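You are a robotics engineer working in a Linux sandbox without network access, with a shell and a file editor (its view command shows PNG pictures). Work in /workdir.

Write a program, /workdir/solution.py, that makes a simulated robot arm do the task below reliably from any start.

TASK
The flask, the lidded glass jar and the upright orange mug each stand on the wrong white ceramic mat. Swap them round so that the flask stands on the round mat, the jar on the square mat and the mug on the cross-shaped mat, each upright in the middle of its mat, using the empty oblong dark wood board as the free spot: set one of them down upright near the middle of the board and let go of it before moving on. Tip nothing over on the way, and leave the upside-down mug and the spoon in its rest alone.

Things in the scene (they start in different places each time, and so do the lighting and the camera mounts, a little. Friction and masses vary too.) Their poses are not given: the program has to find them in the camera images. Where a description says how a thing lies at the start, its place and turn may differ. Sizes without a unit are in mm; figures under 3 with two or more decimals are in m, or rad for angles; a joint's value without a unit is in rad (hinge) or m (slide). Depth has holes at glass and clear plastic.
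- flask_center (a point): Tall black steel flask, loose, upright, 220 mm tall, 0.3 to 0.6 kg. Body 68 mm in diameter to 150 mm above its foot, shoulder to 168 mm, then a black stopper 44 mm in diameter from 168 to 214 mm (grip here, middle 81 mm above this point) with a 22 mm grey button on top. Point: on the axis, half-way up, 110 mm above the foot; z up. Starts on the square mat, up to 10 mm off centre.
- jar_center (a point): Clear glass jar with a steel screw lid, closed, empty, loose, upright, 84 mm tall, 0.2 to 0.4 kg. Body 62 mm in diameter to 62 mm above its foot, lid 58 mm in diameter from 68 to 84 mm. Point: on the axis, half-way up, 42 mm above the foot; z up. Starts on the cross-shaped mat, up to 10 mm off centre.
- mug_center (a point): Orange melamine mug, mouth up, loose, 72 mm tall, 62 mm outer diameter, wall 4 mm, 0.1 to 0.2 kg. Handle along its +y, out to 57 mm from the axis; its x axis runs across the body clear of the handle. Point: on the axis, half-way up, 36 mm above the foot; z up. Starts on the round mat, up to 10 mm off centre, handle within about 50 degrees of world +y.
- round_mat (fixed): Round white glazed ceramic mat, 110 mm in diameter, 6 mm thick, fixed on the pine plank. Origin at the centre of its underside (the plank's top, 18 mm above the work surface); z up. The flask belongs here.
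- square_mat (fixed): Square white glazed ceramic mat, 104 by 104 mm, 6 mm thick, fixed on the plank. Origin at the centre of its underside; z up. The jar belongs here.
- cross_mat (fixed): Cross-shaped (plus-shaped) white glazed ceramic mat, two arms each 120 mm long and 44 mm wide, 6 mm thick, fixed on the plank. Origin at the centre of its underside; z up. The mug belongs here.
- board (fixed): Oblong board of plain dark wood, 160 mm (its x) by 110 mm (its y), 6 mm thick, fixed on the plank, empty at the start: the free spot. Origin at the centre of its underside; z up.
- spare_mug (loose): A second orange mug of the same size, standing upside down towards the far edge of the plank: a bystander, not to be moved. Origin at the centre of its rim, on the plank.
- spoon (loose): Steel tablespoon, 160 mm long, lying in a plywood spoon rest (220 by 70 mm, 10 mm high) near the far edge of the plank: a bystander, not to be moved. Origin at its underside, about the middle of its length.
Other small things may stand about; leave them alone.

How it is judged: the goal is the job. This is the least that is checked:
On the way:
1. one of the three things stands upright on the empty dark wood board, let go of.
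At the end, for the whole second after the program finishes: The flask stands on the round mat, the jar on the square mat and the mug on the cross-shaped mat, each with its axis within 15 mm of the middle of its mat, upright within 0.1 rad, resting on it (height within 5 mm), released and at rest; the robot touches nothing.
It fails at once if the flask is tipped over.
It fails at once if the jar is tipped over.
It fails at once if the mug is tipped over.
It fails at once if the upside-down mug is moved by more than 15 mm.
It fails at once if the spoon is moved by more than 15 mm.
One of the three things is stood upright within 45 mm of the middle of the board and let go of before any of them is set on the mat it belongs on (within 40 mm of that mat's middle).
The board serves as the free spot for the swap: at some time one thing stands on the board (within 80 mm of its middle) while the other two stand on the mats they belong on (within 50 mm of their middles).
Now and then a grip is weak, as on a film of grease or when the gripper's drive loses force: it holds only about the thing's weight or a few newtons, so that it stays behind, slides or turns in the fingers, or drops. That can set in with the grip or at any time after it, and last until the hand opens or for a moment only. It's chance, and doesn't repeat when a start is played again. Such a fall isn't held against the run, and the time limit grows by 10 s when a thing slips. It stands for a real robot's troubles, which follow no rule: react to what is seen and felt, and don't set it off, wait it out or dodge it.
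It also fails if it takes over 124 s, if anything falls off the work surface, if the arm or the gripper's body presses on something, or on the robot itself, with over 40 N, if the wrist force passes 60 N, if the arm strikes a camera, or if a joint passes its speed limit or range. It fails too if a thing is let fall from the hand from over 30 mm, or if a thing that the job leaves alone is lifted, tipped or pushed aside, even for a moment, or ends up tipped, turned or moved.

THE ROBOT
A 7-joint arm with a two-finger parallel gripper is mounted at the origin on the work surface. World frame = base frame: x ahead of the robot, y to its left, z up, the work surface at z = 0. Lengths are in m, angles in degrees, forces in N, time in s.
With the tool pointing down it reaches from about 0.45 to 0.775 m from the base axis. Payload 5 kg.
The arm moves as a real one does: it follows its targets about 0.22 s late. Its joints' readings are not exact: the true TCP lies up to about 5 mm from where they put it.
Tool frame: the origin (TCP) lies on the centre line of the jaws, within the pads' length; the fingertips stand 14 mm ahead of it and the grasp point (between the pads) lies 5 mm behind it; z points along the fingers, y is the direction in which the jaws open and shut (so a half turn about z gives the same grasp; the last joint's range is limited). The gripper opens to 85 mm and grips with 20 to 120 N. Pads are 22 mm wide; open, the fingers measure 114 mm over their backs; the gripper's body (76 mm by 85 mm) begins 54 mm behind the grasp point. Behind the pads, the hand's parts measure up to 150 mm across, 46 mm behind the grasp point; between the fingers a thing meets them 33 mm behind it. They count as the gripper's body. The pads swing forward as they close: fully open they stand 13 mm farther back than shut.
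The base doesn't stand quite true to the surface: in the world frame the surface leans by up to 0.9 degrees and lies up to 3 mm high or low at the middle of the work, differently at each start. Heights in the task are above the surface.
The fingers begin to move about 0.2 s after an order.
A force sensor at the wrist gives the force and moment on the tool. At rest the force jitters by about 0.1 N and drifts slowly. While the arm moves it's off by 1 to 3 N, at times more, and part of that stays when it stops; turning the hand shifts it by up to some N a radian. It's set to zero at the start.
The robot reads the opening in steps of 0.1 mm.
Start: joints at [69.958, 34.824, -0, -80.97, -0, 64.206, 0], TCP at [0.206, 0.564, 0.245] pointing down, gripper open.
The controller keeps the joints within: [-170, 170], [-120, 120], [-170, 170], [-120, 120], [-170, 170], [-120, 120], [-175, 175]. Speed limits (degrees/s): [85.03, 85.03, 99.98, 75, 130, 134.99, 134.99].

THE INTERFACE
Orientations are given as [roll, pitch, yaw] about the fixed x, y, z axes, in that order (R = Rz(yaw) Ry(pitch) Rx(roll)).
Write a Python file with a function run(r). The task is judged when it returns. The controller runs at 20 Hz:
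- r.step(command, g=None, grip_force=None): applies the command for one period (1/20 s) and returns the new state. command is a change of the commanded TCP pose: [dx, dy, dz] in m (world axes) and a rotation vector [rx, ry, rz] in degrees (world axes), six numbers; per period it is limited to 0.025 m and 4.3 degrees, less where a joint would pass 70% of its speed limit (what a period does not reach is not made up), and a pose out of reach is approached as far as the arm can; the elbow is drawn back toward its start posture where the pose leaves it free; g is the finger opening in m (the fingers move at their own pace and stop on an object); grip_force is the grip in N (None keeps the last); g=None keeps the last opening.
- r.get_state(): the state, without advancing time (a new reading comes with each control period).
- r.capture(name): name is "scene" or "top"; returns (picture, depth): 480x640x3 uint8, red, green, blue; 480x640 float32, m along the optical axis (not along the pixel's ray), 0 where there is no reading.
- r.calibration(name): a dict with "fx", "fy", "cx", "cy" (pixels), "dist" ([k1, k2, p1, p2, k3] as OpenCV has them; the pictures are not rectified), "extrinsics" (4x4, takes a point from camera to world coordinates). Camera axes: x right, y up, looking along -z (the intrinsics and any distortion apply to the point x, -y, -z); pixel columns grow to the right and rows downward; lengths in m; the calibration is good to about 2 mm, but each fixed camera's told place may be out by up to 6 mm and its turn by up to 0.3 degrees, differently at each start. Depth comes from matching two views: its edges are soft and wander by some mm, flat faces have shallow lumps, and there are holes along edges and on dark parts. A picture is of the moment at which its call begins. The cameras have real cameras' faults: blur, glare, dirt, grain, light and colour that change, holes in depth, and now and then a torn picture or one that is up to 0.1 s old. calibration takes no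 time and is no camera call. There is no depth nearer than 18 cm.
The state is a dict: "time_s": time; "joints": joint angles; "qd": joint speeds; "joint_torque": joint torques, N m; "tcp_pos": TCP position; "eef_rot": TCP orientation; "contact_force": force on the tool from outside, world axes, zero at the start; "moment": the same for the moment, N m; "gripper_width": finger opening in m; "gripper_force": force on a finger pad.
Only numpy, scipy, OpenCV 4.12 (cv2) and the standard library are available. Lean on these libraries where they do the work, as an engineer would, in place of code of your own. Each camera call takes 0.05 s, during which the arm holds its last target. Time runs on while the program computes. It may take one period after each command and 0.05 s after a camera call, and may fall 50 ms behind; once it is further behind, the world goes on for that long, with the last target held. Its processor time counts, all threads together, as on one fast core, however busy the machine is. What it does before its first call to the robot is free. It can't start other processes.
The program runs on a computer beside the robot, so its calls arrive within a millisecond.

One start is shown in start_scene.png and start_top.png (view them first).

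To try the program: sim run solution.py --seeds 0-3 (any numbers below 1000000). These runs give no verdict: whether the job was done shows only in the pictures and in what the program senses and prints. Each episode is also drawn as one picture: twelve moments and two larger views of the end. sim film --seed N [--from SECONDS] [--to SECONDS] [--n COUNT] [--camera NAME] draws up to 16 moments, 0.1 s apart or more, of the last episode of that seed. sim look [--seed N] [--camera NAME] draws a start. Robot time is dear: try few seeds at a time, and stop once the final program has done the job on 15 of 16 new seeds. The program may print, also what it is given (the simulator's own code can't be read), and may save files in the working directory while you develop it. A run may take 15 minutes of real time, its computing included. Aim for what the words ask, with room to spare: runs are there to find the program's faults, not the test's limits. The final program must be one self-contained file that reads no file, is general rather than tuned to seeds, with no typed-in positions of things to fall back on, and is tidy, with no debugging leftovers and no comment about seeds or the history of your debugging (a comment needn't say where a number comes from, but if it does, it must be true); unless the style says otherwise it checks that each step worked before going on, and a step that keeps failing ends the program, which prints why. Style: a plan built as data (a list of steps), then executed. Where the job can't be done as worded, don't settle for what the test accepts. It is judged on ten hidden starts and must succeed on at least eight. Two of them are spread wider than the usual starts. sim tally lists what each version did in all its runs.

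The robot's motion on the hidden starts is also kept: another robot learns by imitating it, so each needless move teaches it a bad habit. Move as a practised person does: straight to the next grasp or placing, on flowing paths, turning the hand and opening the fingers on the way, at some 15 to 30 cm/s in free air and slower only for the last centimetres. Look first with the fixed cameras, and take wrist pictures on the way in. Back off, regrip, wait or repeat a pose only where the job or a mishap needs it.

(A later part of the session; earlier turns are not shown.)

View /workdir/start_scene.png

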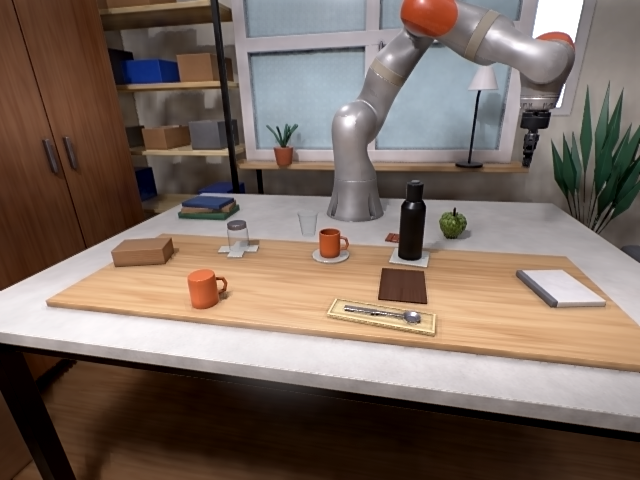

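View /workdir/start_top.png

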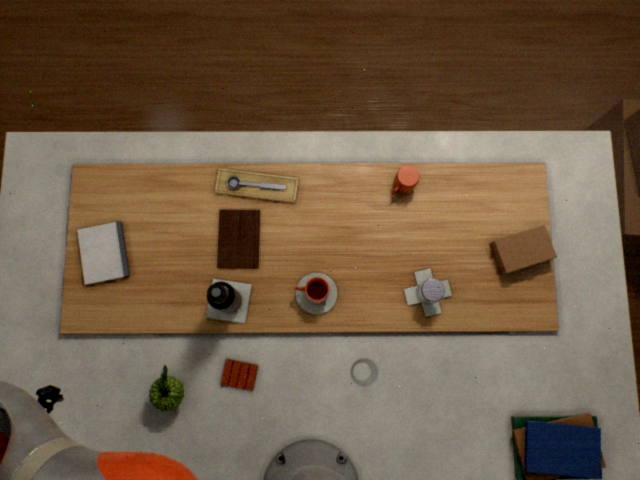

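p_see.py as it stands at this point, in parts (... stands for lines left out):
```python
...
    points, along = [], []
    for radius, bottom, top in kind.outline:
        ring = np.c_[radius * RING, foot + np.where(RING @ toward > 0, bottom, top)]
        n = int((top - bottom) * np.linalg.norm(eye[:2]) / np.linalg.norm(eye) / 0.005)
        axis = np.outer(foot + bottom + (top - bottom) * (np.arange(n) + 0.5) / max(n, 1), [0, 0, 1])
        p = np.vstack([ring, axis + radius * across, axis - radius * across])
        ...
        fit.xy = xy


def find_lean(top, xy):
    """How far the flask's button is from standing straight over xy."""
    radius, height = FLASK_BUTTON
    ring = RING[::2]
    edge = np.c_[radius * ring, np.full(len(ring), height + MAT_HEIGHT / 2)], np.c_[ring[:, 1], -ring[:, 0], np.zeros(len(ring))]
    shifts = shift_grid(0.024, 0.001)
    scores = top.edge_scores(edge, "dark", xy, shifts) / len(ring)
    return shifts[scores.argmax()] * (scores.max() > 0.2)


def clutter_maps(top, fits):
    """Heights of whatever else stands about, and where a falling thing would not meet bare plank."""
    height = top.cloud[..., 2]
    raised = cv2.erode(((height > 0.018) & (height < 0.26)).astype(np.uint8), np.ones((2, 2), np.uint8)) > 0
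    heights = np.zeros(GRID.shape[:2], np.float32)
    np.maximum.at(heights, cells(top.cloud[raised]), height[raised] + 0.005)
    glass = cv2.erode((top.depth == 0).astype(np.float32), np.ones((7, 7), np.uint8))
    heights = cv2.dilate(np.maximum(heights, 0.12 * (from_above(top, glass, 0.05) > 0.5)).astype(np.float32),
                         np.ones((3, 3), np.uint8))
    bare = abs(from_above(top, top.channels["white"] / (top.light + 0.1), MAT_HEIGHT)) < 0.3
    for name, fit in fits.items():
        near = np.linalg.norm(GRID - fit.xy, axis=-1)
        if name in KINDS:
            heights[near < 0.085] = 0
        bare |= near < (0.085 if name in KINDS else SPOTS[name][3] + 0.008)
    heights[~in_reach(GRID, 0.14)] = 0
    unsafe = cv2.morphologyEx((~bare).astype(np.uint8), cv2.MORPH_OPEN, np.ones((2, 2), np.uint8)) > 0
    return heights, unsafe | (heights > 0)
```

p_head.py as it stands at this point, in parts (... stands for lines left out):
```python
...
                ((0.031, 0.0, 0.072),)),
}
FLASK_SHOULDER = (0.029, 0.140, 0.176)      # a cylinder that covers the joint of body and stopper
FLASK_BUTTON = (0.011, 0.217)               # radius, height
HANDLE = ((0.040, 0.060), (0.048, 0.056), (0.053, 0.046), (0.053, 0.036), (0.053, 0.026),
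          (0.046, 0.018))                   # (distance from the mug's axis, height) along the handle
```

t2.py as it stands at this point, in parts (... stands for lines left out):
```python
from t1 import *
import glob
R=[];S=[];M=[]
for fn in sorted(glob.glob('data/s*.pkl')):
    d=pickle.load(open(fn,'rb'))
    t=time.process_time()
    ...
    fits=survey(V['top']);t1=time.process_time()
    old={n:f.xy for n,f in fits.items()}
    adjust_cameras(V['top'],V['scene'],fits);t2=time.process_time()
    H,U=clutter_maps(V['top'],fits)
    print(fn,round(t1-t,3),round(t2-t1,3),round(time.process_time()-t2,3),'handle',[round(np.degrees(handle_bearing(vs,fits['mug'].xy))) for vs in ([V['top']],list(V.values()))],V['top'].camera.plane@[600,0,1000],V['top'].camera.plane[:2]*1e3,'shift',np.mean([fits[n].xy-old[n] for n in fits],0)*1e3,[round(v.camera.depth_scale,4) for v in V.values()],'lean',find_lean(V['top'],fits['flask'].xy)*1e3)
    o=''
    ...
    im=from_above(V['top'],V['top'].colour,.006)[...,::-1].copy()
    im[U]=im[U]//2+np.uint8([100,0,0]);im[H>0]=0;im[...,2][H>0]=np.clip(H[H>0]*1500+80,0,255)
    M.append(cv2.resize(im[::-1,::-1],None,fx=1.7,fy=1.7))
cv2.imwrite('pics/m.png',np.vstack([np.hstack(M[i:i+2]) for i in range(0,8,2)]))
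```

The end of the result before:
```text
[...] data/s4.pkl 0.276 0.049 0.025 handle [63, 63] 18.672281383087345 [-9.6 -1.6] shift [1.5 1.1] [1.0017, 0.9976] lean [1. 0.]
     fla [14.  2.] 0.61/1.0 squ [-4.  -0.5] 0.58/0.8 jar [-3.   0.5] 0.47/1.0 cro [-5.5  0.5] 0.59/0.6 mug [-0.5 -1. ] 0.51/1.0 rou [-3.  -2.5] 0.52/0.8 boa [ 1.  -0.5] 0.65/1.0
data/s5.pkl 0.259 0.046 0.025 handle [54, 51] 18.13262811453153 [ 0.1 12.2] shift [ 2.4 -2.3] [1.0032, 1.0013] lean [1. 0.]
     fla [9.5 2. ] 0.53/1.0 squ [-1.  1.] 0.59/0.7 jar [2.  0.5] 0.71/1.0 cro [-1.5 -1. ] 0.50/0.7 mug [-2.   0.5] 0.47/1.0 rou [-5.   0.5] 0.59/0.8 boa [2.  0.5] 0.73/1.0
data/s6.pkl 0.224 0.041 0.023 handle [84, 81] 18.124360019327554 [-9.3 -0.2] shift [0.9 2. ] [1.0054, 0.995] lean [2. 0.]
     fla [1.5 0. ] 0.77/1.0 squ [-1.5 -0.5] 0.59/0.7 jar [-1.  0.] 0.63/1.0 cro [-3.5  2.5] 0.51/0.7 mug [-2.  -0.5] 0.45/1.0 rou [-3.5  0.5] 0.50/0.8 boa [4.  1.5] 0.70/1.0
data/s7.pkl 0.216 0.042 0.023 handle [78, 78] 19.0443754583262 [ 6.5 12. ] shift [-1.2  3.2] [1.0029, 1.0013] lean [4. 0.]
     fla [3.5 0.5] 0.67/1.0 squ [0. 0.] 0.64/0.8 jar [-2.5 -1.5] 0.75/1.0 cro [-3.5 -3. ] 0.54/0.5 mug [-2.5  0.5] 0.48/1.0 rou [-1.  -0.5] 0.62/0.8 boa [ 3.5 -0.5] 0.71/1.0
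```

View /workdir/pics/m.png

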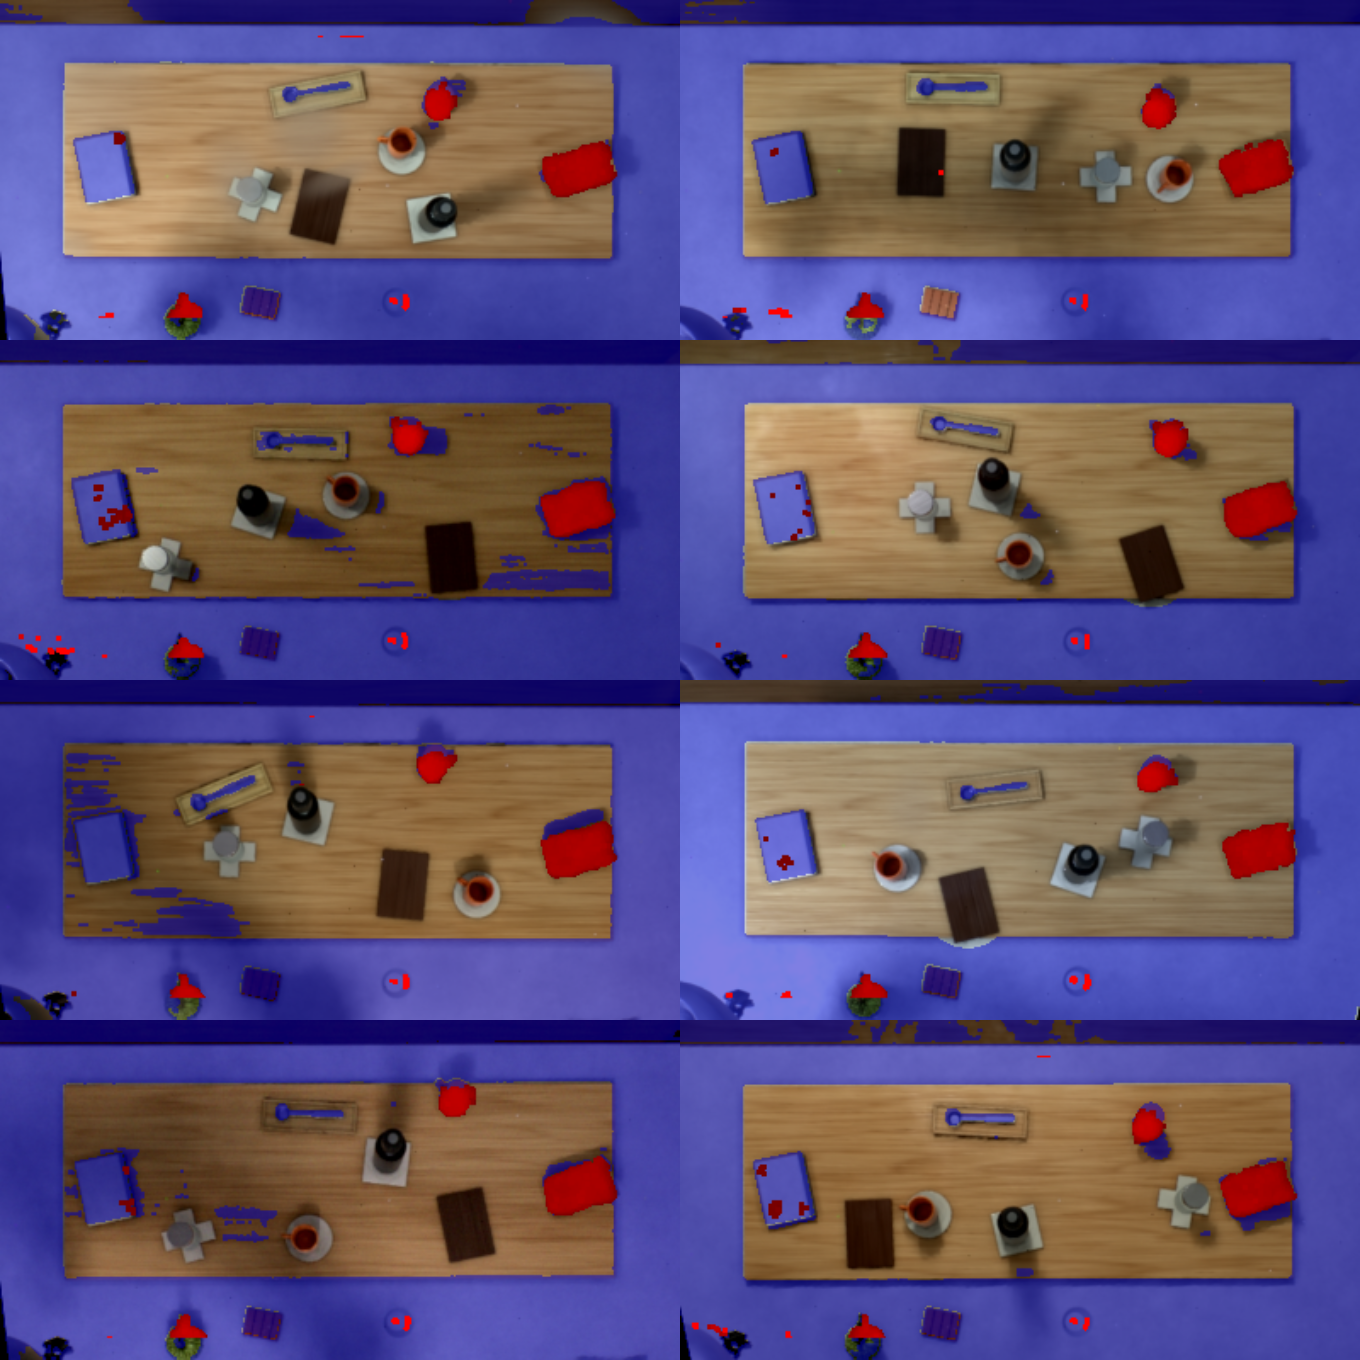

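```bash
cd /workdir; python3 - <<'E'
s=open('p_see.py').read()
s=s.replace("np.linalg.norm(eye) / 0.005)","np.linalg.norm(eye) / 0.016)")
s=s[:s.index('def find_lean')]+'''def find_lean(top, xy):
    """How far the flask's button is from standing straight over xy."""
    radius, height = FLASK_BUTTON
    ring = RING[::2]
    points = np.c_[radius * ring, np.full(len(ring), MAT_HEIGHT + height)]
    clockwise = np.c_[ring[:, 1], -ring[:, 0], np.zeros(len(ring))]     # light inside, dark outside
    shifts = shift_grid(0.024, 0.001)
    scores = top.edge_scores((points, clockwise), "dark", xy, shifts) / len(ring)
    return shifts[scores.argmax()] * (scores.max() > 0.2)


def clutter_maps(top, fits, hand):
    """Heights of whatever else stands about, and where a falling thing would not meet bare plank."""
    height = top.cloud[..., 2]
    raised = cv2.erode(((height > 0.018) & (height < 0.26)).astype(np.uint8), np.ones((2, 2), np.uint8)) > 0
    heights = np.zeros(GRID.shape[:2], np.float32)
    np.maximum.at(heights, cells(top.cloud[raised]), height[raised] + 0.005)
    glass = cv2.erode(((top.depth == 0) & (top.light > 0.6)).astype(np.float32), np.ones((5, 5), np.uint8))
    heights[from_above(top, glass, 0.05) > 0.5] = 0.11
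    heights = cv2.dilate(heights, np.ones((3, 3), np.uint8))
    bare = from_above(top, top.channels["white"] / (top.light + 0.1), MAT_HEIGHT) < 0.35
    for name, fit in fits.items():
        distance = np.linalg.norm(GRID - fit.xy, axis=-1)
        heights[distance < (0.080 if name in KINDS else 0.055)] = 0
        bare |= distance < (0.085 if name in KINDS else SPOTS[name][3] + 0.008)
    heights[(np.linalg.norm(GRID - hand[:2], axis=-1) < 0.2) & (heights > 0.115)] = 0
    unsafe = cv2.morphologyEx((~bare).astype(np.uint8), cv2.MORPH_OPEN, np.ones((2, 2), np.uint8)) > 0
    return heights, unsafe | (heights > 0)


'''
open('p_see.py','w').write(s)
h=open('p_head.py').read()
h=h.replace("(0.011, 0.217) ","(0.011, 0.218) ")
open('p_head.py','w').write(h)
E
sed -i "s/clutter_maps(V\['top'\],fits)/clutter_maps(V['top'],fits,d['state']['tcp_pos'])/" t2.py; OMP_NUM_THREADS=1 python3 t2.py
cat > p_move.py <<'E'
# --------------------------------------------------------------------------- choosing paths

PERIOD = 0.05
OPEN = 0.085
FINGERTIP = 0.014           # ahead of the TCP
ROOM = 0.030                # the gap that paths try to keep
# Discs that cover the hand: offset along the jaws, radius, lowest point above the TCP.
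HAND = ((0.046, 0.014, -0.014), (-0.046, 0.014, -0.014), (0.053, 0.023, 0.015), (-0.053, 0.023, 0.015),
        (0.0, 0.022, 0.000), (0.0, 0.050, 0.038), (0.0, 0.065, 0.140))


def jaw_axis(yaw):
    return unit(yaw + np.pi / 2)


class Obstacles:
    """For each height, the horizontal distance to anything that rises to within LEEWAY of it."""
    LEVEL = 0.01
    LEEWAY = 0.010

    def __init__(self, clutter, places, handle):
        heights = clutter.copy()
        for name, xy in places.items():
            kind = KINDS[name]
            parts = [(xy, kind.radius, kind.height)]
            if name == "flask":
                parts = [(xy, kind.radius, 0.168), (xy, 0.022, kind.height)]
            if name == "mug":
                parts.append((xy + 0.046 * unit(handle), 0.012, 0.065))
            for centre, radius, top in parts:
                row, column = cells(centre)
                patch = cv2.circle(np.zeros_like(heights), (int(column), int(row)), round(radius / CELL + 0.4),
                                   MAT_HEIGHT + top, -1)
                heights = np.maximum(heights, patch)
        self.distance = np.ones((27,) + heights.shape, np.float32)
        count = 0
        for k in range(2, 26):
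            free = (heights < k * self.LEVEL).astype(np.uint8)
            if free.sum() != count:
                count = free.sum()
                field = np.minimum(cv2.distanceTransform(free, cv2.DIST_L2, 5), 1 / CELL) * CELL
            self.distance[k] = field

    def gap(self, xy, height, radius):
        level = np.clip(np.round((height - self.LEEWAY) / self.LEVEL).astype(int), 2, 26)
        return self.distance[(level, *cells(xy))] - radius

    def hand_gap(self, tcp, yaw, load=None):
        """The least gap round the hand at each pose; load is (thing, its handle's bearing from yaw)."""
        xy, height = tcp[..., :2], tcp[..., 2]
        jaws = jaw_axis(yaw)
        gaps = [self.gap(xy + offset * jaws, height + low, radius) for offset, radius, low in HAND]
        if load:
            kind = KINDS[load[0]]
            gaps.append(self.gap(xy, height - kind.grip_height, kind.radius))
            if load[0] == "mug":
                gaps.append(self.gap(xy + 0.046 * unit(yaw + load[1]), height - kind.grip_height, 0.012))
        return np.min(gaps, 0)


def shortfall(gap):
    """The cost, in metres of detour, of passing at this gap."""
    return 4 * np.maximum(ROOM - gap, 0) + 40 * np.maximum(0.012 - gap, 0)


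CURVE = BSpline(np.r_[0, 0, np.linspace(0, 1, 5), 1, 1], np.eye(6), 2)


def route(obstacles, start, goal, yaws, rise, drop, load=None, unsafe=None):
    """The cheapest smooth path, as rows (x, y, height, yaw), out of a family of arcs.

    rise and drop are (straight, rounded): the vertical stretches at the start and at the goal.
    """
    up = np.array([0, 0, 1.0])
    leave, arrive = start + rise[0] * up, goal + drop[0] * up
    first, last = leave + rise[1] * up, arrive + drop[1] * up
    span = last - first
    length = np.linalg.norm(span[:2])
    side = np.array([-span[1], span[0], 0]) / max(length, 1e-6)
    swings = np.linspace(-1, 1, 11) * min(0.24, 0.03 + 0.7 * length)
    below = KINDS[load[0]].grip_height if load else FINGERTIP
    overs = [below + top for top in (0.125, 0.265)]
    levels = [(first[2] + span[2] / 4, last[2] - span[2] / 4), (first[2], last[2]),
              (first[2], first[2]), (last[2], last[2])]
    levels += [(max(h, first[2]), max(h, last[2])) for h in overs]
    levels = np.unique(np.round(levels, 3), axis=0)
    a, b, k = (v.ravel() for v in np.meshgrid(swings, swings, np.arange(len(levels))))
    near = min(0.25, 0.12 / max(length, 1e-6))
    control = np.tile(np.array([leave, first, first + near * span, last - near * span, last, arrive]),
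                      (len(a), 1, 1))
    control[:, 2] += a[:, None] * side
    control[:, 3] += b[:, None] * side
    control[:, 2:4, 2] = levels[k]

    def trace(control, count):
        points = CURVE(np.linspace(0, 1, count)) @ control
        travel = np.cumsum(np.linalg.norm(np.diff(points[..., :2], axis=-2, prepend=points[..., :1, :2]),
                                          axis=-1), -1) + np.linspace(0, 1e-4, count)
        share = travel / travel[..., -1:]
        return points, yaws[0] + (yaws[1] - yaws[0]) * share ** 2 * (3 - 2 * share)

    points, yaw = trace(control, 40)
    pieces = np.linalg.norm(np.diff(points, axis=1), axis=-1)
    between = np.minimum(*(np.linalg.norm(points[..., :2] - end[:2], axis=-1) for end in (start, goal))) > 0.012
    gaps = np.where(between, obstacles.hand_gap(points, yaw, load), 1.0)
    radius = np.linalg.norm(points[..., :2], axis=-1)
    inner, outer = min(REACH[0], *radius[0, [0, -1]]), max(REACH[1] - 0.02, *radius[0, [0, -1]])
    cost = (pieces.sum(1) + shortfall(gaps.min(1)) + 0.3 * abs(a - b)
            + 5 * (pieces * shortfall(gaps[:, 1:])).sum(1)
            + 50 * np.maximum(np.maximum(inner - radius, radius - outer), 0).max(1))
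    if load:
        over_unsafe = unsafe[cells(points[:, 1:])]
        cost += 2 * (pieces * over_unsafe).sum(1) + 4 * points[..., 2].max(1)
    best = cost.argmin()
    if gaps[best].min() < 0:
        raise Failure("there is no free way for the hand")
    points, yaw = trace(control[best], 160)
    return np.vstack([[*start, yaws[0]], np.c_[points, yaw], [*goal, yaws[1]]])


def joint_angles(path):
    """The arm's joints 1, 2, 4, 6 and 7 along a path, with the elbow up and the tool down."""
    r = np.hypot(path[:, 0], path[:, 1])
    z = path[:, 2] + PLANK_HEIGHT + 0.285 - 0.36
    elbow = np.arccos(np.clip((r ** 2 + z ** 2 - 0.42 ** 2 - 0.40 ** 2) / (2 * 0.42 * 0.40), -1, 0.99))
    shoulder = np.arctan2(r, z) - np.arctan2(0.40 * np.sin(elbow), 0.42 + 0.40 * np.cos(elbow))
    base = np.arctan2(path[:, 1], path[:, 0])
    return np.c_[base, shoulder, elbow, shoulder + elbow, base - path[:, 3], path[:, 3]]


def timed(path, speed, slow=None, end_speed=0.0):
    """A path as one pose per control period; slow gives the speed limit by the distance left."""
    acceleration = 0.8
    rates = np.radians([44, 44, 38, 68, 70, 65])        # those of joint_angles, then the yaw
    steps = np.hypot(np.linalg.norm(np.diff(path[:, :3], axis=0), axis=1), 0.05 * np.diff(path[:, 3]))
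    s = np.r_[0, np.cumsum(steps + 1e-9)]
    even = np.linspace(0, s[-1], int(s[-1] / 0.001) + 4)
    ds = even[1]
    path = np.column_stack([np.interp(even, s, column) for column in path.T])
    bend = np.linalg.norm(np.gradient(np.gradient(path[:, :3], ds, axis=0), ds, axis=0), axis=1)
    limit = np.minimum(np.sqrt(acceleration / (ndimage.uniform_filter1d(bend, 15) + 1e-6).clip(1e-6)), speed)
    limit = np.minimum(limit, (rates / (abs(np.gradient(joint_angles(path), ds, axis=0)) + 1e-9)).min(1))
    if slow:
        limit = np.minimum(limit, slow(even[-1] - even))
    limit[0], limit[-1] = 0.0, end_speed
    gain = 2 * acceleration * even
    squared = np.minimum.accumulate(limit ** 2 - gain) + gain
    v = np.sqrt(np.maximum(np.minimum.accumulate((squared + gain)[::-1])[::-1] - gain, 0))
    t = np.r_[0, np.cumsum(2 * ds / (v[1:] + v[:-1]))]
    ticks = np.arange(-1, t[-1] / PERIOD + 2) * PERIOD
    poses = np.column_stack([np.interp(ticks, t, column) for column in path.T])
    return ndimage.uniform_filter1d(poses, 3, axis=0, mode="nearest")[1:]


# --------------------------------------------------------------------------- moving

class Arm:
    """The robot, commanded in poses (x, y, height above the plank, yaw), square to the plank."""
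    LEAD = 0.09             # commands run ahead by this much of the arm's lag

    def __init__(self, robot, plane):
        self.robot = robot
        self.origin = over_plane(plane, np.zeros(3))
        self.axes = over_plane(plane, np.eye(3)) - self.origin
        self.lean = Rotation.from_rotvec([plane[1], -plane[0], 0])
        self.state = robot.get_state()
        self.target = np.array(self.state["tcp_pos"], float)
        self.attitude = Rotation.from_euler("xyz", self.state["eef_rot"], degrees=True)
        self.pose = np.r_[self.position, np.radians(self.state["eef_rot"][2])]

    @property
    def position(self):
        return np.linalg.solve(self.axes.T, self.state["tcp_pos"] - self.origin)

    @property
    def force(self):
        return np.array(self.state["contact_force"], float)

    @property
    def width(self):
        return self.state["gripper_width"]

    def command(self, pose=None, opening=None, grip=None):
        if pose is not None:
            self.pose = np.array(pose, float)
        move = self.pose[:3] @ self.axes + self.origin - self.target
        move *= min(1, 0.024 / (np.linalg.norm(move) + 1e-12))
        wanted = self.lean * Rotation.from_euler("xyz", [np.pi, 0, self.pose[3]])
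        turn = (wanted * self.attitude.inv()).as_rotvec(degrees=True)
        turn[:2] = np.clip(turn[:2], -0.2, 0.2)
        turn[2] = np.clip(turn[2], -4.2, 4.2)
        self.target += move
        self.attitude = Rotation.from_rotvec(turn, degrees=True) * self.attitude
        self.state = self.robot.step([*move, *turn], opening, grip)

    def follow(self, poses, watch=None):
        """Run through timed poses; stops at once, and returns what it said, if watch() objects."""
        for pose in poses + self.LEAD * np.gradient(poses, PERIOD, axis=0):
            self.command(pose)
            event = watch and watch()
            if event:
                return event
        self.pose = poses[-1].copy()
        return None

    def halt(self, back=0.0):
        """Take back the distance by which the command is ahead of the arm."""
        self.command(np.r_[self.position + [0, 0, back], self.pose[3]])

    def settle(self):
        """Wait for the arm to stop, and carry on from where it really is."""
        for _ in range(30):
            before = self.position
            self.command()
            if np.linalg.norm(self.position - before) < 0.0001:
                break
        self.target = np.array(self.state["tcp_pos"], float)
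        self.attitude = Rotation.from_euler("xyz", self.state["eef_rot"], degrees=True)
        self.pose = np.r_[self.position,
                          self.pose[3] + wrap(np.radians(self.state["eef_rot"][2]) - self.pose[3])]

    def shift(self, offset, speed, watch=None):
        return self.follow(timed(np.array([self.pose, self.pose + [*offset, 0]]), speed), watch)


E
cat > p_job.py <<'E'
# --------------------------------------------------------------------------- the job

CARRY = (0.026, 0.024)      # straight up, then rounded: the foot travels 5 cm above the mats
CLEAR = 0.016               # of the fingertips above a thing, where the hand moves vertically
TOLERANCE = 0.010           # of a thing from the middle of its mat
ATTEMPTS = 4


class Mishap(Exception):
    """A step went wrong in a way that a fresh look and a new grasp may mend."""


@dataclass(frozen=True)
class Step:
    action: str             # find, pick, place or inspect
    thing: str = None
    spot: str = None


def transfer(thing, spot):
    return [Step("pick", thing, spot), Step("place", thing, spot)]


def swap_plan(parked):
    """Park one thing on the board, then keep filling the mat that has come free."""
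    owner = {kind.goal: name for name, kind in KINDS.items()}
    plan, thing = transfer(parked, "board"), parked
    for _ in KINDS:
        thing = owner[KINDS[thing].start]
        plan += transfer(thing, KINDS[thing].goal)
    return plan + [Step("inspect")]


@dataclass
class Grasp:
    yaw: float
    place_yaw: float
    gap: float
    tcp: np.ndarray = None          # as the robot had it at the grasp
    offset: np.ndarray = None       # from there to the thing, as the cameras had it
    width: float = 0.0
    force: float = 0.0              # on the pads


class Job:
    def __init__(self, robot):
        self.robot = robot
        self.cameras = [Camera(name, robot.calibration(name)) for name in ("top", "scene")]
        top, scene, fits = self.first_look()
        self.arm = Arm(robot, top.camera.plane)
        self.spots = {name: fits[name] for name in SPOTS}
        self.places = {name: fits[name].xy for name in KINDS}
        self.lean = find_lean(top, self.places["flask"])
        self.handle = handle_bearing([top, scene], self.places["mug"], expected=np.pi / 2)
        self.clutter, unsafe = clutter_maps(top, fits, self.arm.pose)
        self.unsafe = cv2.dilate(unsafe.astype(np.uint8), disc(0.036).astype(np.uint8)) > 0
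        self.bias = np.zeros(2)                 # where the cameras see the TCP, less where the robot has it
        self.bias_variance = np.eye(2) * 0.004 ** 2
        self.unchecked = {}                     # things put down and not yet seen there
        self.grasp = None
        self.over = None                        # the top of the thing between the open fingers
        self.next_route = None

    # ---- looking

    def look(self, shots=1):
        frames = [[self.robot.capture(camera.name) for camera in self.cameras] for _ in range(shots)]
        return [View(camera, [f[k] for f in frames]) for k, camera in enumerate(self.cameras)]

    def first_look(self):
        for attempts_left in reversed(range(ATTEMPTS)):
            try:
                top, scene = views = self.look(3)
                for view in views:
                    view.camera.plane = view.fit_plane()
                    view.refresh()
                fits = survey(top)
                adjust_cameras(top, scene, fits)
                return top, scene, fits
            except Failure:
                if not attempts_left:
                    raise

    def locate(self, views, name, span):
        """Fit a thing's outline near where it is thought to be; None if it is not clearly there."""
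        x, y, height = self.arm.position
        hand = (x, y, 0.07, height - FINGERTIP, height + 0.3)
        fit = fit_outline(views, name, self.places[name], span, bodies(self.places, name) + [hand])
        return fit if fit.score > 0.33 and fit.seen > 0.6 else None

    def check_placings(self, views):
        """See where things came to stand, and learn from it how robot and cameras differ."""
        for name, (blind, sensitivity) in list(self.unchecked.items()):
            fit = self.locate(views, name, 0.016)
            if fit is None:
                continue
            del self.unchecked[name]
            self.places[name] = fit.xy
            surprise = fit.xy - blind - sensitivity @ self.bias
            if np.linalg.norm(surprise) < 0.015:
                spread = sensitivity @ self.bias_variance @ sensitivity.T + np.eye(2) * 0.003 ** 2
                gain = self.bias_variance @ sensitivity.T @ np.linalg.inv(spread)
                self.bias = self.bias + gain @ surprise
                self.bias_variance = self.bias_variance - gain @ sensitivity @ self.bias_variance

    # ---- choosing

    def obstacles(self, without=None):
        return Obstacles(self.clutter, {n: xy for n, xy in self.places.items() if n != without}, self.handle)

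    def choose_grasp(self, others, name, spot, places, handle, yaw_now):
        """The hand's yaw for the grasp and the placing: room for the fingers, and little turning."""
        kind = KINDS[name]
        ends = [np.r_[xy, MAT_HEIGHT + kind.grip_height] for xy in (places[name], self.spots[spot].xy)]
        yaw, turn = (a.ravel() for a in np.meshgrid(np.radians(np.arange(-180, 180, 5)),
                                                    np.radians(np.arange(-90, 91, 15))))
        yaw = yaw + yaw_now
        cost = 0.03 * abs(yaw - yaw_now) + 0.10 * abs(turn)
        if name == "mug":
            askew = abs(wrap(yaw - handle, np.pi))
            cost += 0.08 * askew + 10 * np.maximum(askew - 0.5, 0)
        if name == "flask" and np.linalg.norm(self.lean) > 0.007:
            cost += 0.3 * abs(wrap(yaw + np.pi / 2 - np.arctan2(*self.lean[::-1]), np.pi))
        gaps = []
        for end, angle in zip(ends, (yaw, yaw + turn)):
            gaps.append(others.hand_gap(np.tile(end, (len(yaw), 1)), angle, (name, handle - yaw)))
            cost += shortfall(gaps[-1]) + 100 * (abs(np.arctan2(end[1], end[0]) - angle) > np.radians(145))
        best = cost.argmin()
        return Grasp(yaw[best], yaw[best] + turn[best], min(gap[best] for gap in gaps))

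    def choose_plan(self):
        """Of the three ways to make the swap, the shortest that leaves the hand room."""
        def cost(plan):
            places, here, total = dict(self.places), self.arm.pose[:2], 0.0
            for step in plan:
                if step.action == "place":
                    there = self.spots[step.spot].xy
                    total += np.linalg.norm(places[step.thing] - here) + np.linalg.norm(there - places[step.thing])
                    total += 0.5 * (step.thing == "flask")
                    if step.thing != "flask":
                        total += 8 * max(0.14 - np.linalg.norm(there - places["flask"]), 0)
                        total += 8 * max(0.14 - np.linalg.norm(places[step.thing] - places["flask"]), 0)
                    places[step.thing] = here = there
            return total
        return min((swap_plan(name) for name in KINDS), key=cost)

    def way_out(self):
        """The vertical start of a path that takes the open fingers off what is between them."""
        if self.over is None:
            return 0.0, 0.0
        return max(self.over + FINGERTIP + CLEAR - self.arm.pose[2], 0.0), 0.025

    # ---- the steps

    def pick(self, name, spot):
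        arm, kind = self.arm, KINDS[name]
        others = self.obstacles(without=name)
        grasp = self.choose_grasp(others, name, spot, self.places, self.handle, arm.pose[3])
        if grasp.gap < 0:
            raise Failure(f"there is no room for the fingers round the {name}")
        xy = self.places[name] + (self.lean if name == "flask" else 0)
        goal = np.r_[xy - self.bias, MAT_HEIGHT + kind.grip_height]
        entry = kind.height - kind.grip_height + FINGERTIP
        path = route(self.obstacles(), arm.pose[:3], goal, (arm.pose[3], grasp.yaw), self.way_out(),
                     (entry + CLEAR, 0.025))
        poses = timed(path, 0.29, lambda left: 0.07 + 4 * np.maximum(left - entry, 0))
        self.wait_until_open()
        self.over = MAT_HEIGHT + kind.height
        if arm.follow(poses, self.touch_watch()):
            arm.halt(back=0.003)
            raise Mishap(f"the hand touched something on its way to the {name}")
        arm.command(opening=0.0, grip=kind.grip_force)
        if self.unchecked:
            self.check_placings(self.look())
        grasp.tcp, grasp.offset = arm.pose[:3].copy(), xy - arm.pose[:2]
        self.grasp = grasp
        self.next_route = self.carry_route(others, name, spot)
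        self.wait_for_grip()
        grasp.width, grasp.force = arm.width, arm.state["gripper_force"]
        if abs(grasp.width - kind.grip_width) > 0.0065:
            raise Mishap(f"the fingers closed to {grasp.width * 1000:.0f} mm on the {name}")

    def carry_route(self, others, name, spot):
        """The timed path from the grasp to a little below the height at which the thing should land."""
        grasp = self.grasp
        target = self.spots[spot].xy
        goal = np.r_[target - self.bias - self.carried() @ (grasp.offset - self.bias),
                     MAT_HEIGHT + KINDS[name].grip_height - 0.008]
        path = route(others, self.arm.pose[:3], goal, (grasp.yaw, grasp.place_yaw), CARRY,
                     (CARRY[0] + 0.002, CARRY[1] + 0.006), (name, self.handle - grasp.yaw), self.unsafe)
        return timed(path, 0.20 if name == "flask" else 0.25,
                     lambda left: 0.016 + 3.5 * np.maximum(left - 0.011, 0), end_speed=0.016)

    def carried(self):
        """Closing jaws centre a thing in one direction only; this maps the offset that it keeps."""
        return np.outer(unit(self.grasp.place_yaw), unit(self.grasp.yaw))

    def place(self, name, spot):
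        arm, grasp = self.arm, self.grasp
        poses = self.next_route
        self.unchecked.pop(name, None)
        event = arm.follow(poses, self.carry_watch(poses[-1]))
        if event in (None, "landed"):
            arm.halt(back=0.0005)
        else:
            arm.halt()
        sensitivity = np.eye(2) - self.carried()
        blind = arm.pose[:2] + self.carried() @ grasp.offset
        self.places[name] = blind + sensitivity @ self.bias
        if name == "mug":
            self.handle += arm.pose[3] - grasp.yaw
        if name == "flask":
            self.lean = np.zeros(2)
        if event not in (None, "landed"):
            raise Mishap(f"the {name} {event}")
        arm.command(opening=OPEN)
        self.grasp = None
        self.unchecked[name] = blind, sensitivity

    def find(self, name):
        """After a mishap: put down what is still held, get out of the way and look for the thing."""
        arm = self.arm
        arm.settle()
        if self.grasp and arm.width > 0.015:
            self.put_down(name)
        self.grasp = None
        arm.command(opening=OPEN)
        self.wait_until_open()
        self.over = MAT_HEIGHT + KINDS[name].height
        self.unchecked.pop(name, None)
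        self.step_aside(self.places[name])
        self.search(name)

    def put_down(self, name):
        arm = self.arm
        resting, width = arm.force[2], arm.width
        depth = arm.pose[2] - (KINDS[name].grip_height - 0.004)
        if depth > 0.001:
            arm.shift((0, 0, -depth), 0.025, lambda: arm.force[2] - resting > 3 or arm.width < width - 0.008)
            arm.halt()

    def step_aside(self, xy):
        """Swing the arm out of the top camera's view of xy."""
        arm = self.arm
        bearing = np.arctan2(xy[1], xy[0])
        goal = np.r_[0.58 * unit(bearing + (0.48 if bearing < 0.3 else -0.48)), 0.28]
        swing = np.arctan2(goal[1], goal[0]) - np.arctan2(arm.pose[1], arm.pose[0])
        path = route(self.obstacles(), arm.pose[:3], goal, (arm.pose[3], arm.pose[3] + swing), self.way_out(), (0, 0))
        if arm.follow(timed(path, 0.29), self.touch_watch()):
            arm.halt()
            raise Failure("the hand touched something while moving aside")
        self.over = None
        arm.settle()

    def search(self, name):
        """Find a thing that may be some way from where it was last known."""
        region = np.linalg.norm(GRID - self.places[name], axis=-1) < 0.25
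        for other, xy in self.places.items():
            region &= (other == name) | (np.linalg.norm(GRID - xy, axis=-1) > 0.05)
        region &= self.clutter < 0.04
        for _ in range(ATTEMPTS):
            top, scene = self.look(3)
            fits = [fit_outline([top], name, xy, 0.016, bodies(self.places, name))
                    for xy in candidates(top, name, region)]
            fit = max(fits, key=lambda f: f.score, default=None)
            if fit and fit.score > 0.25:
                break
        else:
            raise Failure(f"the {name} is not to be seen standing upright")
        self.places[name] = fit.xy
        if not in_reach(fit.xy, 0.02):
            raise Failure(f"the {name} is out of reach")
        if name == "flask":
            self.lean = find_lean(top, fit.xy)
        if name == "mug":
            self.handle = handle_bearing([top, scene], fit.xy)

    def inspect(self):
        """Lift the hand off, see that all three stand on their mats, and return steps to mend what does not."""
        arm = self.arm
        self.wait_until_open()
        arm.shift((0, 0, sum(self.way_out()) + 0.01), 0.2)
        arm.settle()
        self.check_placings(self.look())
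        for name, kind in KINDS.items():
            if name in self.unchecked or self.miss(name) > TOLERANCE:
                self.step_aside(self.places[name])
                self.search(name)
                self.unchecked.pop(name, None)
            if self.miss(name) > TOLERANCE:
                print(f"The {name} stands {self.miss(name) * 1000:.0f} mm off its mat's middle; moving it.")
                return transfer(name, kind.goal) + [Step("inspect")]
        return []

    def miss(self, name):
        return np.linalg.norm(self.places[name] - self.spots[KINDS[name].goal].xy)

    # ---- feeling

    def wait_until_open(self):
        for _ in range(30):
            if self.arm.width > OPEN - 0.006:
                return
            self.arm.command(opening=OPEN)
        raise Failure("the fingers do not open")

    def wait_for_grip(self):
        arm = self.arm
        for _ in range(30):
            before = arm.width
            arm.command()
            if arm.width < OPEN - 0.005 and abs(arm.width - before) < 0.00025:
                return

    def touch_watch(self):
        arm, history = self.arm, [self.arm.force]

        def watch():
            history.append(arm.force)
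            return np.linalg.norm(history[-1] - np.median(history[-20:], 0)) > 8
        return watch

    def carry_watch(self, end):
        arm, grasp, history = self.arm, self.grasp, []

        def watch():
            history.append(arm.force)
            change = history[-1] - np.median(history[-12:], 0)
            position = arm.position
            if arm.width < grasp.width - 0.008:
                return "slipped out of the fingers"
            if len(history) > 14 and np.linalg.norm(position[:2] - end[:2]) < 0.006:
                if change[2] > (2.5 if position[2] - end[2] < 0.016 else 4.5):
                    return "landed"
            if np.linalg.norm(change) > 12:
                return "touched something"
            return None
        return watch

    # ---- running

    def execute(self, plan):
        plan, tries = list(plan), {}
        while plan:
            step = plan.pop(0)
            tries[step] = tries.get(step, 0) + 1
            if step.action != "find" and tries[step] > ATTEMPTS:
                raise Failure(f"{step} keeps failing")
            try:
                arguments = [a for a in (step.thing, step.spot) if a]
                plan[:0] = getattr(self, step.action)(*arguments) or []
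            except Mishap as mishap:
                print(f"At {self.arm.state['time_s']:.1f} s {mishap}; trying again.")
                redo = transfer(step.thing, step.spot)
                plan[:0] = [Step("find", step.thing)] + redo[:redo.index(step) + 1]


def run(r):
    try:
        job = Job(r)
        job.execute(job.choose_plan())
    except Failure as failure:
        print(f"Stopped: {failure}.")
    else:
        print("Done. Off the middle: " + ", ".join(f"{n} {job.miss(n) * 1000:.0f} mm" for n in KINDS) + ".")
E
cat > p_dev.py <<'E'


# ---------------- development logging
import pickle, time, os
class Rec:
    def __init__(s,r): s.r=r; s.log=[]; s.caps=[]; s.cal={}; s.ev=[]; s.job=None
    def step(s,c,g=None,f=None):
        st=s.r.step(c,g,f); s.log.append((np.array(c),g,f,st,s.job.arm.target.copy())); return st
    def get_state(s): return s.r.get_state()
    def calibration(s,n): s.cal[n]=s.r.calibration(n); return s.cal[n]
    def capture(s,n):
        x=s.r.capture(n); s.caps.append((s.r.get_state()['time_s'],n,x)); return x
def _mm(x): return np.round(np.asarray(x)*1e3,1)
def _wrapm(name):
    f=getattr(Job,name)
    def g(self,*a):
        t=self.robot.get_state()['time_s']
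        try: return f(self,*a)
        finally:
            e=''
            if name=='pick' and self.grasp: e='yaw %.0f->%.0f gap %.0f w %.1f F %.1f'%(np.degrees(self.grasp.yaw),np.degrees(self.grasp.place_yaw),self.grasp.gap*1e3,self.grasp.width*1e3,self.grasp.force)
            if name=='place': e='h %.1f'%((self.arm.pose[2]-MAT_HEIGHT-KINDS[a[0]].grip_height)*1e3)
            self.robot.ev.append((t,name,a)); print('%.2f-%.2f'%(t,self.robot.get_state()['time_s']),name,*a,e)
    setattr(Job,name,g)
for _n in ('pick','place','find','inspect'): _wrapm(_n)
_loc=Job.locate
def _locate(self,views,name,span):
    f=_loc(self,views,name,span)
    print('      see',name,f and (_mm(f.xy-self.places[name]),'%.2f/%.2f'%(f.score,f.seen)),'bias',_mm(self.bias)); return f
Job.locate=_locate
_init=Job.__init__
def _i(self,r): r.job=self; _init(self,r)
Job.__init__=_i
_run=run
def run(r):
    R=Rec(r)
    try:
        _run(R)
        j=R.job
        if AUDIT and hasattr(j,'arm'):
            print('END t=%.1f'%r.get_state()['time_s'])
            a=j.arm; a.command(opening=OPEN); a.shift((0,0,max(.29-a.pose[2],.002)),.2); j.over=None
            j.step_aside(np.array([.6*np.cos(.29),.6*np.sin(.29)]))
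            a.shift((-.2,.1,0),.25); a.settle()
            top,scene=j.look(3); o='AUDIT'
            for n,k in KINDS.items():
                f=fit_outline([top],n,j.spots[k.goal].xy,.02); o+=' %s %s (%.2f)'%(n,_mm(f.xy-j.spots[k.goal].xy),f.score)
            print(o)
    finally:
        key='%d_%d'%tuple(np.abs(R.cal['top']['extrinsics'][:2,3])*1e5)+'_%d'%(time.time()%1e5)
        pickle.dump(dict(log=R.log,caps=R.caps,cal=R.cal,ev=R.ev),open(f'logs/{key}.pkl','wb')); print('log',key)
AUDIT=True
E
cat > mk.sh <<'E'
cat p_head.py p_see.py p_move.py p_job.py > solution.py; cat solution.py p_dev.py > dev.py
E
mkdir -p logs; sh mk.sh
cat > fake.py <<'E'
"""Kinematic dry run against recorded pictures: checks code paths and draws the planned paths."""
import pickle,sys,time,glob,numpy as np,cv2
from scipy.spatial.transform import Rotation
import solution as S
class Fake:
    def __init__(s,d):
        s.d=d; s.st=dict(d['state']); s.c=s.st['tcp_pos'].copy(); s.q=[s.c.copy()]; s.g=.085; s.tr=[]; s.R=Rotation.from_euler('xyz',s.st['eef_rot'],degrees=True); s.t=time.process_time(); s.slow=[]
    def calibration(s,n): return s.d[n+'_cal']
    def capture(s,n): return s.d[n][np.random.randint(3)]
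    def get_state(s): return dict(s.st)
    def step(s,c,g=None,f=None):
        dt=time.process_time()-s.t
        if dt>.05: s.slow.append(round(dt,2))
        s.c=s.c+c[:3]; s.q.append(s.c.copy()); st=s.st=dict(s.st); st['time_s']+=.05
        st['tcp_pos']=st['tcp_pos']+.36*(s.q[max(-3,-len(s.q))]-st['tcp_pos'])
        s.R=Rotation.from_rotvec(c[3:],degrees=True)*s.R; st['eef_rot']=s.R.as_euler('xyz',degrees=True)
        if g is not None: s.g=g
        st['gripper_width']=.085 if s.g>0 else (.044 if st['tcp_pos'][2]>.18 and st['gripper_width']>.08 else min(st['gripper_width'],.062))
        if s.g==0 and st['gripper_width']<.07 and (not s.tr or s.tr[-1][3]>0): s.z=st['tcp_pos'][2]
        s.tr.append([*st['tcp_pos'],s.g]); s.t=time.process_time()
        return dict(st)
S.Job.inspect=lambda s:[]
S.Job.check_placings=lambda s,v:None
M=[]
for fn in sorted(glob.glob('data/s*.pkl'))[int(sys.argv[1]):][:8]:
    d=pickle.load(open(fn,'rb')); F=Fake(d); j=S.Job(F); plan=j.choose_plan()
    try: j.execute(plan)
    except S.Failure as e: print('FAIL',e)
    print(fn,plan[0].thing,round(F.st['time_s'],1),F.slow)
    v=S.View(j.cameras[0],d['top'][:3]); im=S.from_above(v,v.colour,.006)[...,::-1].copy(); im[j.clutter>0]=(0,0,255)
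    im=cv2.resize(im[::-1,::-1],None,fx=2,fy=2); side=np.full((130,800,3),255,np.uint8)
    for i,(x,y,z,g) in enumerate(F.tr):
        col=(255,0,0) if g>0 else (0,200,0)
        cv2.circle(im,(int(799-(y+.8)*500),int(399-(x-.2)*500)),1,col,-1); cv2.circle(side,(int(799-(y+.8)*500),int(150-z*450)),1,col,-1)
    M.append(np.vstack([side,im[60:350]]))
while len(M)<8: M.append(M[0]*0)
cv2.imwrite('pics/m.png',np.vstack([np.hstack(M[i:i+2]) for i in range(0,8,2)]))
E
OMP_NUM_THREADS=1 python3 fake.py 0
```

View /workdir/pics/m.png

```text
data/s0.pkl 0.377 0.071 0.042 handle [84, 81] 21.057009011595134 [-1.8  9.7] shift [-5.  -1.2] [1.0023, 1.0033] lean [1. 0.]
     fla [14.   6.5] 0.36/0.7 squ [2.5 0.5] 0.47/0.5 jar [-3.5 -6. ] 0.57/1.0 cro [-2.  2.] 0.58/0.7 mug [-4.  -2.5] 0.40/1.0 rou [-1.5  0.5] 0.53/0.8 boa [2.5 1. ] 0.70/1.0
data/s1.pkl 0.393 0.082 0.035 handle [135, 135] 17.343515402183787 [-9.6  2.8] shift [ 6.  -8.7] [1.0065, 1.0053] lean [2. 0.]
     fla [ 7.5 -0.5] 0.40/1.0 squ [-1.5  0.5] 0.56/0.8 jar [0. 0.] 0.68/1.0 cro [-3.  0.] 0.55/0.6 mug [2. 1.] 0.48/0.8 rou [-2.5 -1. ] 0.59/0.5 boa [2. 0.] 0.68/1.0
data/s2.pkl 0.366 0.065 0.045 handle [51, 51] 16.680553416912602 [ 3.3 11.8] shift [-7.3  2.5] [1.0023, 1.0005] lean [1. 3.]
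     fla [10.5  0.5] 0.42/1.0 squ [-2.5  0. ] 0.64/0.7 jar [-1. -5.] 0.73/1.0 cro [-2.  0.] 0.58/0.6 mug [-1.  0.] 0.42/1.0 rou [-1.   0.5] 0.59/0.8 boa [2.5 1.5] 0.70/1.0
data/s3.pkl 0.369 0.073 0.043 handle [108, 108] 17.414580932883602 [13.4  2.5] shift [-1.1  3.4] [1.0002, 0.9989] lean [3. 1.]
     fla [5.  1.5] 0.66/1.0 squ [-1.5  0. ] 0.58/0.7 jar [-3.5 -1. ] 0.65/1.0 cro [-1.5  0. ] 0.58/0.6 mug [-1.   2.5] 0.51/0.3 rou [-0.5  2. ] 0.58/0.4 boa [5.  1.5] 0.69/1.0
data/s4.pkl 0.381 0.083 0.043 handle [60, 60] 18.664353563365793 [-9.6 -1.6] shift [1.7 1.2] [1.0018, 0.9974] lean [ 0. -1.]
     fla [14.   2.5] 0.53/1.0 squ [-4.  -0.5] 0.58/0.8 jar [-3.5  0.5] 0.47/1.0 cro [-5.5  0.5] 0.59/0.6 mug [-0.5 -1.5] 0.49/1.0 rou [-3.5 -3. ] 0.52/0.8 boa [1.5 0. ] 0.65/1.0
data/s5.pkl 0.368 0.073 0.042 handle [54, 51] 18.122646208684415 [ 0.1 12.2] shift [ 2.5 -2.3] [1.0033, 1.0013] lean [1. 0.]
     fla [10.5  2. ] 0.42/1.0 squ [-1.  1.] 0.59/0.7 jar [2.  0.5] 0.72/1.0 cro [-2. -1.] 0.50/0.7 mug [-2.   0.5] 0.47/1.0 rou [-5.5  0.5] 0.59/0.8 boa [2.  0.5] 0.73/1.0
data/s6.pkl 0.39 0.08 0.034 handle [84, 81] 18.109018011059913 [-9.3 -0.2] shift [0.9 2. ] [1.0054, 0.9951] lean [1. 0.]
     fla [1.5 0. ] 0.74/1.0 squ [-1.  -0.5] 0.59/0.7 jar [-1.  0.] 0.62/1.0 cro [-4.   2.5] 0.51/0.7 mug [-1.5 -0.5] 0.44/1.0 rou [-3.   0.5] 0.50/0.8 boa [4.  1.5] 0.70/1.0
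data/s7.pkl 0.37 0.077 0.039 handle [78, 78] 19.054047804295685 [ 6.4 12. ] shift [-1.3  3.1] [1.0028, 1.0014] lean [4. 0.]
     fla [3.5 0.5] 0.63/1.0 squ [-0.5  0. ] 0.64/0.8 jar [-2.5 -1.5] 0.74/1.0 cro [-3.  -2.5] 0.54/0.5 mug [-2.5  0.5] 0.49/1.0 rou [-0.5 -0.5] 0.62/0.8 boa [ 4.  -0.5] 0.71/1.0
data/s0.pkl jar 24.3 [0.59, 0.05, 0.06, 0.05, 0.06, 0.05]
data/s1.pkl mug 28.9 [0.71, 0.05, 0.05, 0.06, 0.05, 0.06]
data/s2.pkl jar 26.9 [0.62, 0.05, 0.07, 0.05]
data/s3.pkl jar 26.0 [0.62, 0.05]
data/s4.pkl jar 27.1 [0.34]
data/s5.pkl mug 26.3 [0.35]
data/s6.pkl jar 26.5 [0.38]
data/s7.pkl mug 28.0 [0.34]
```

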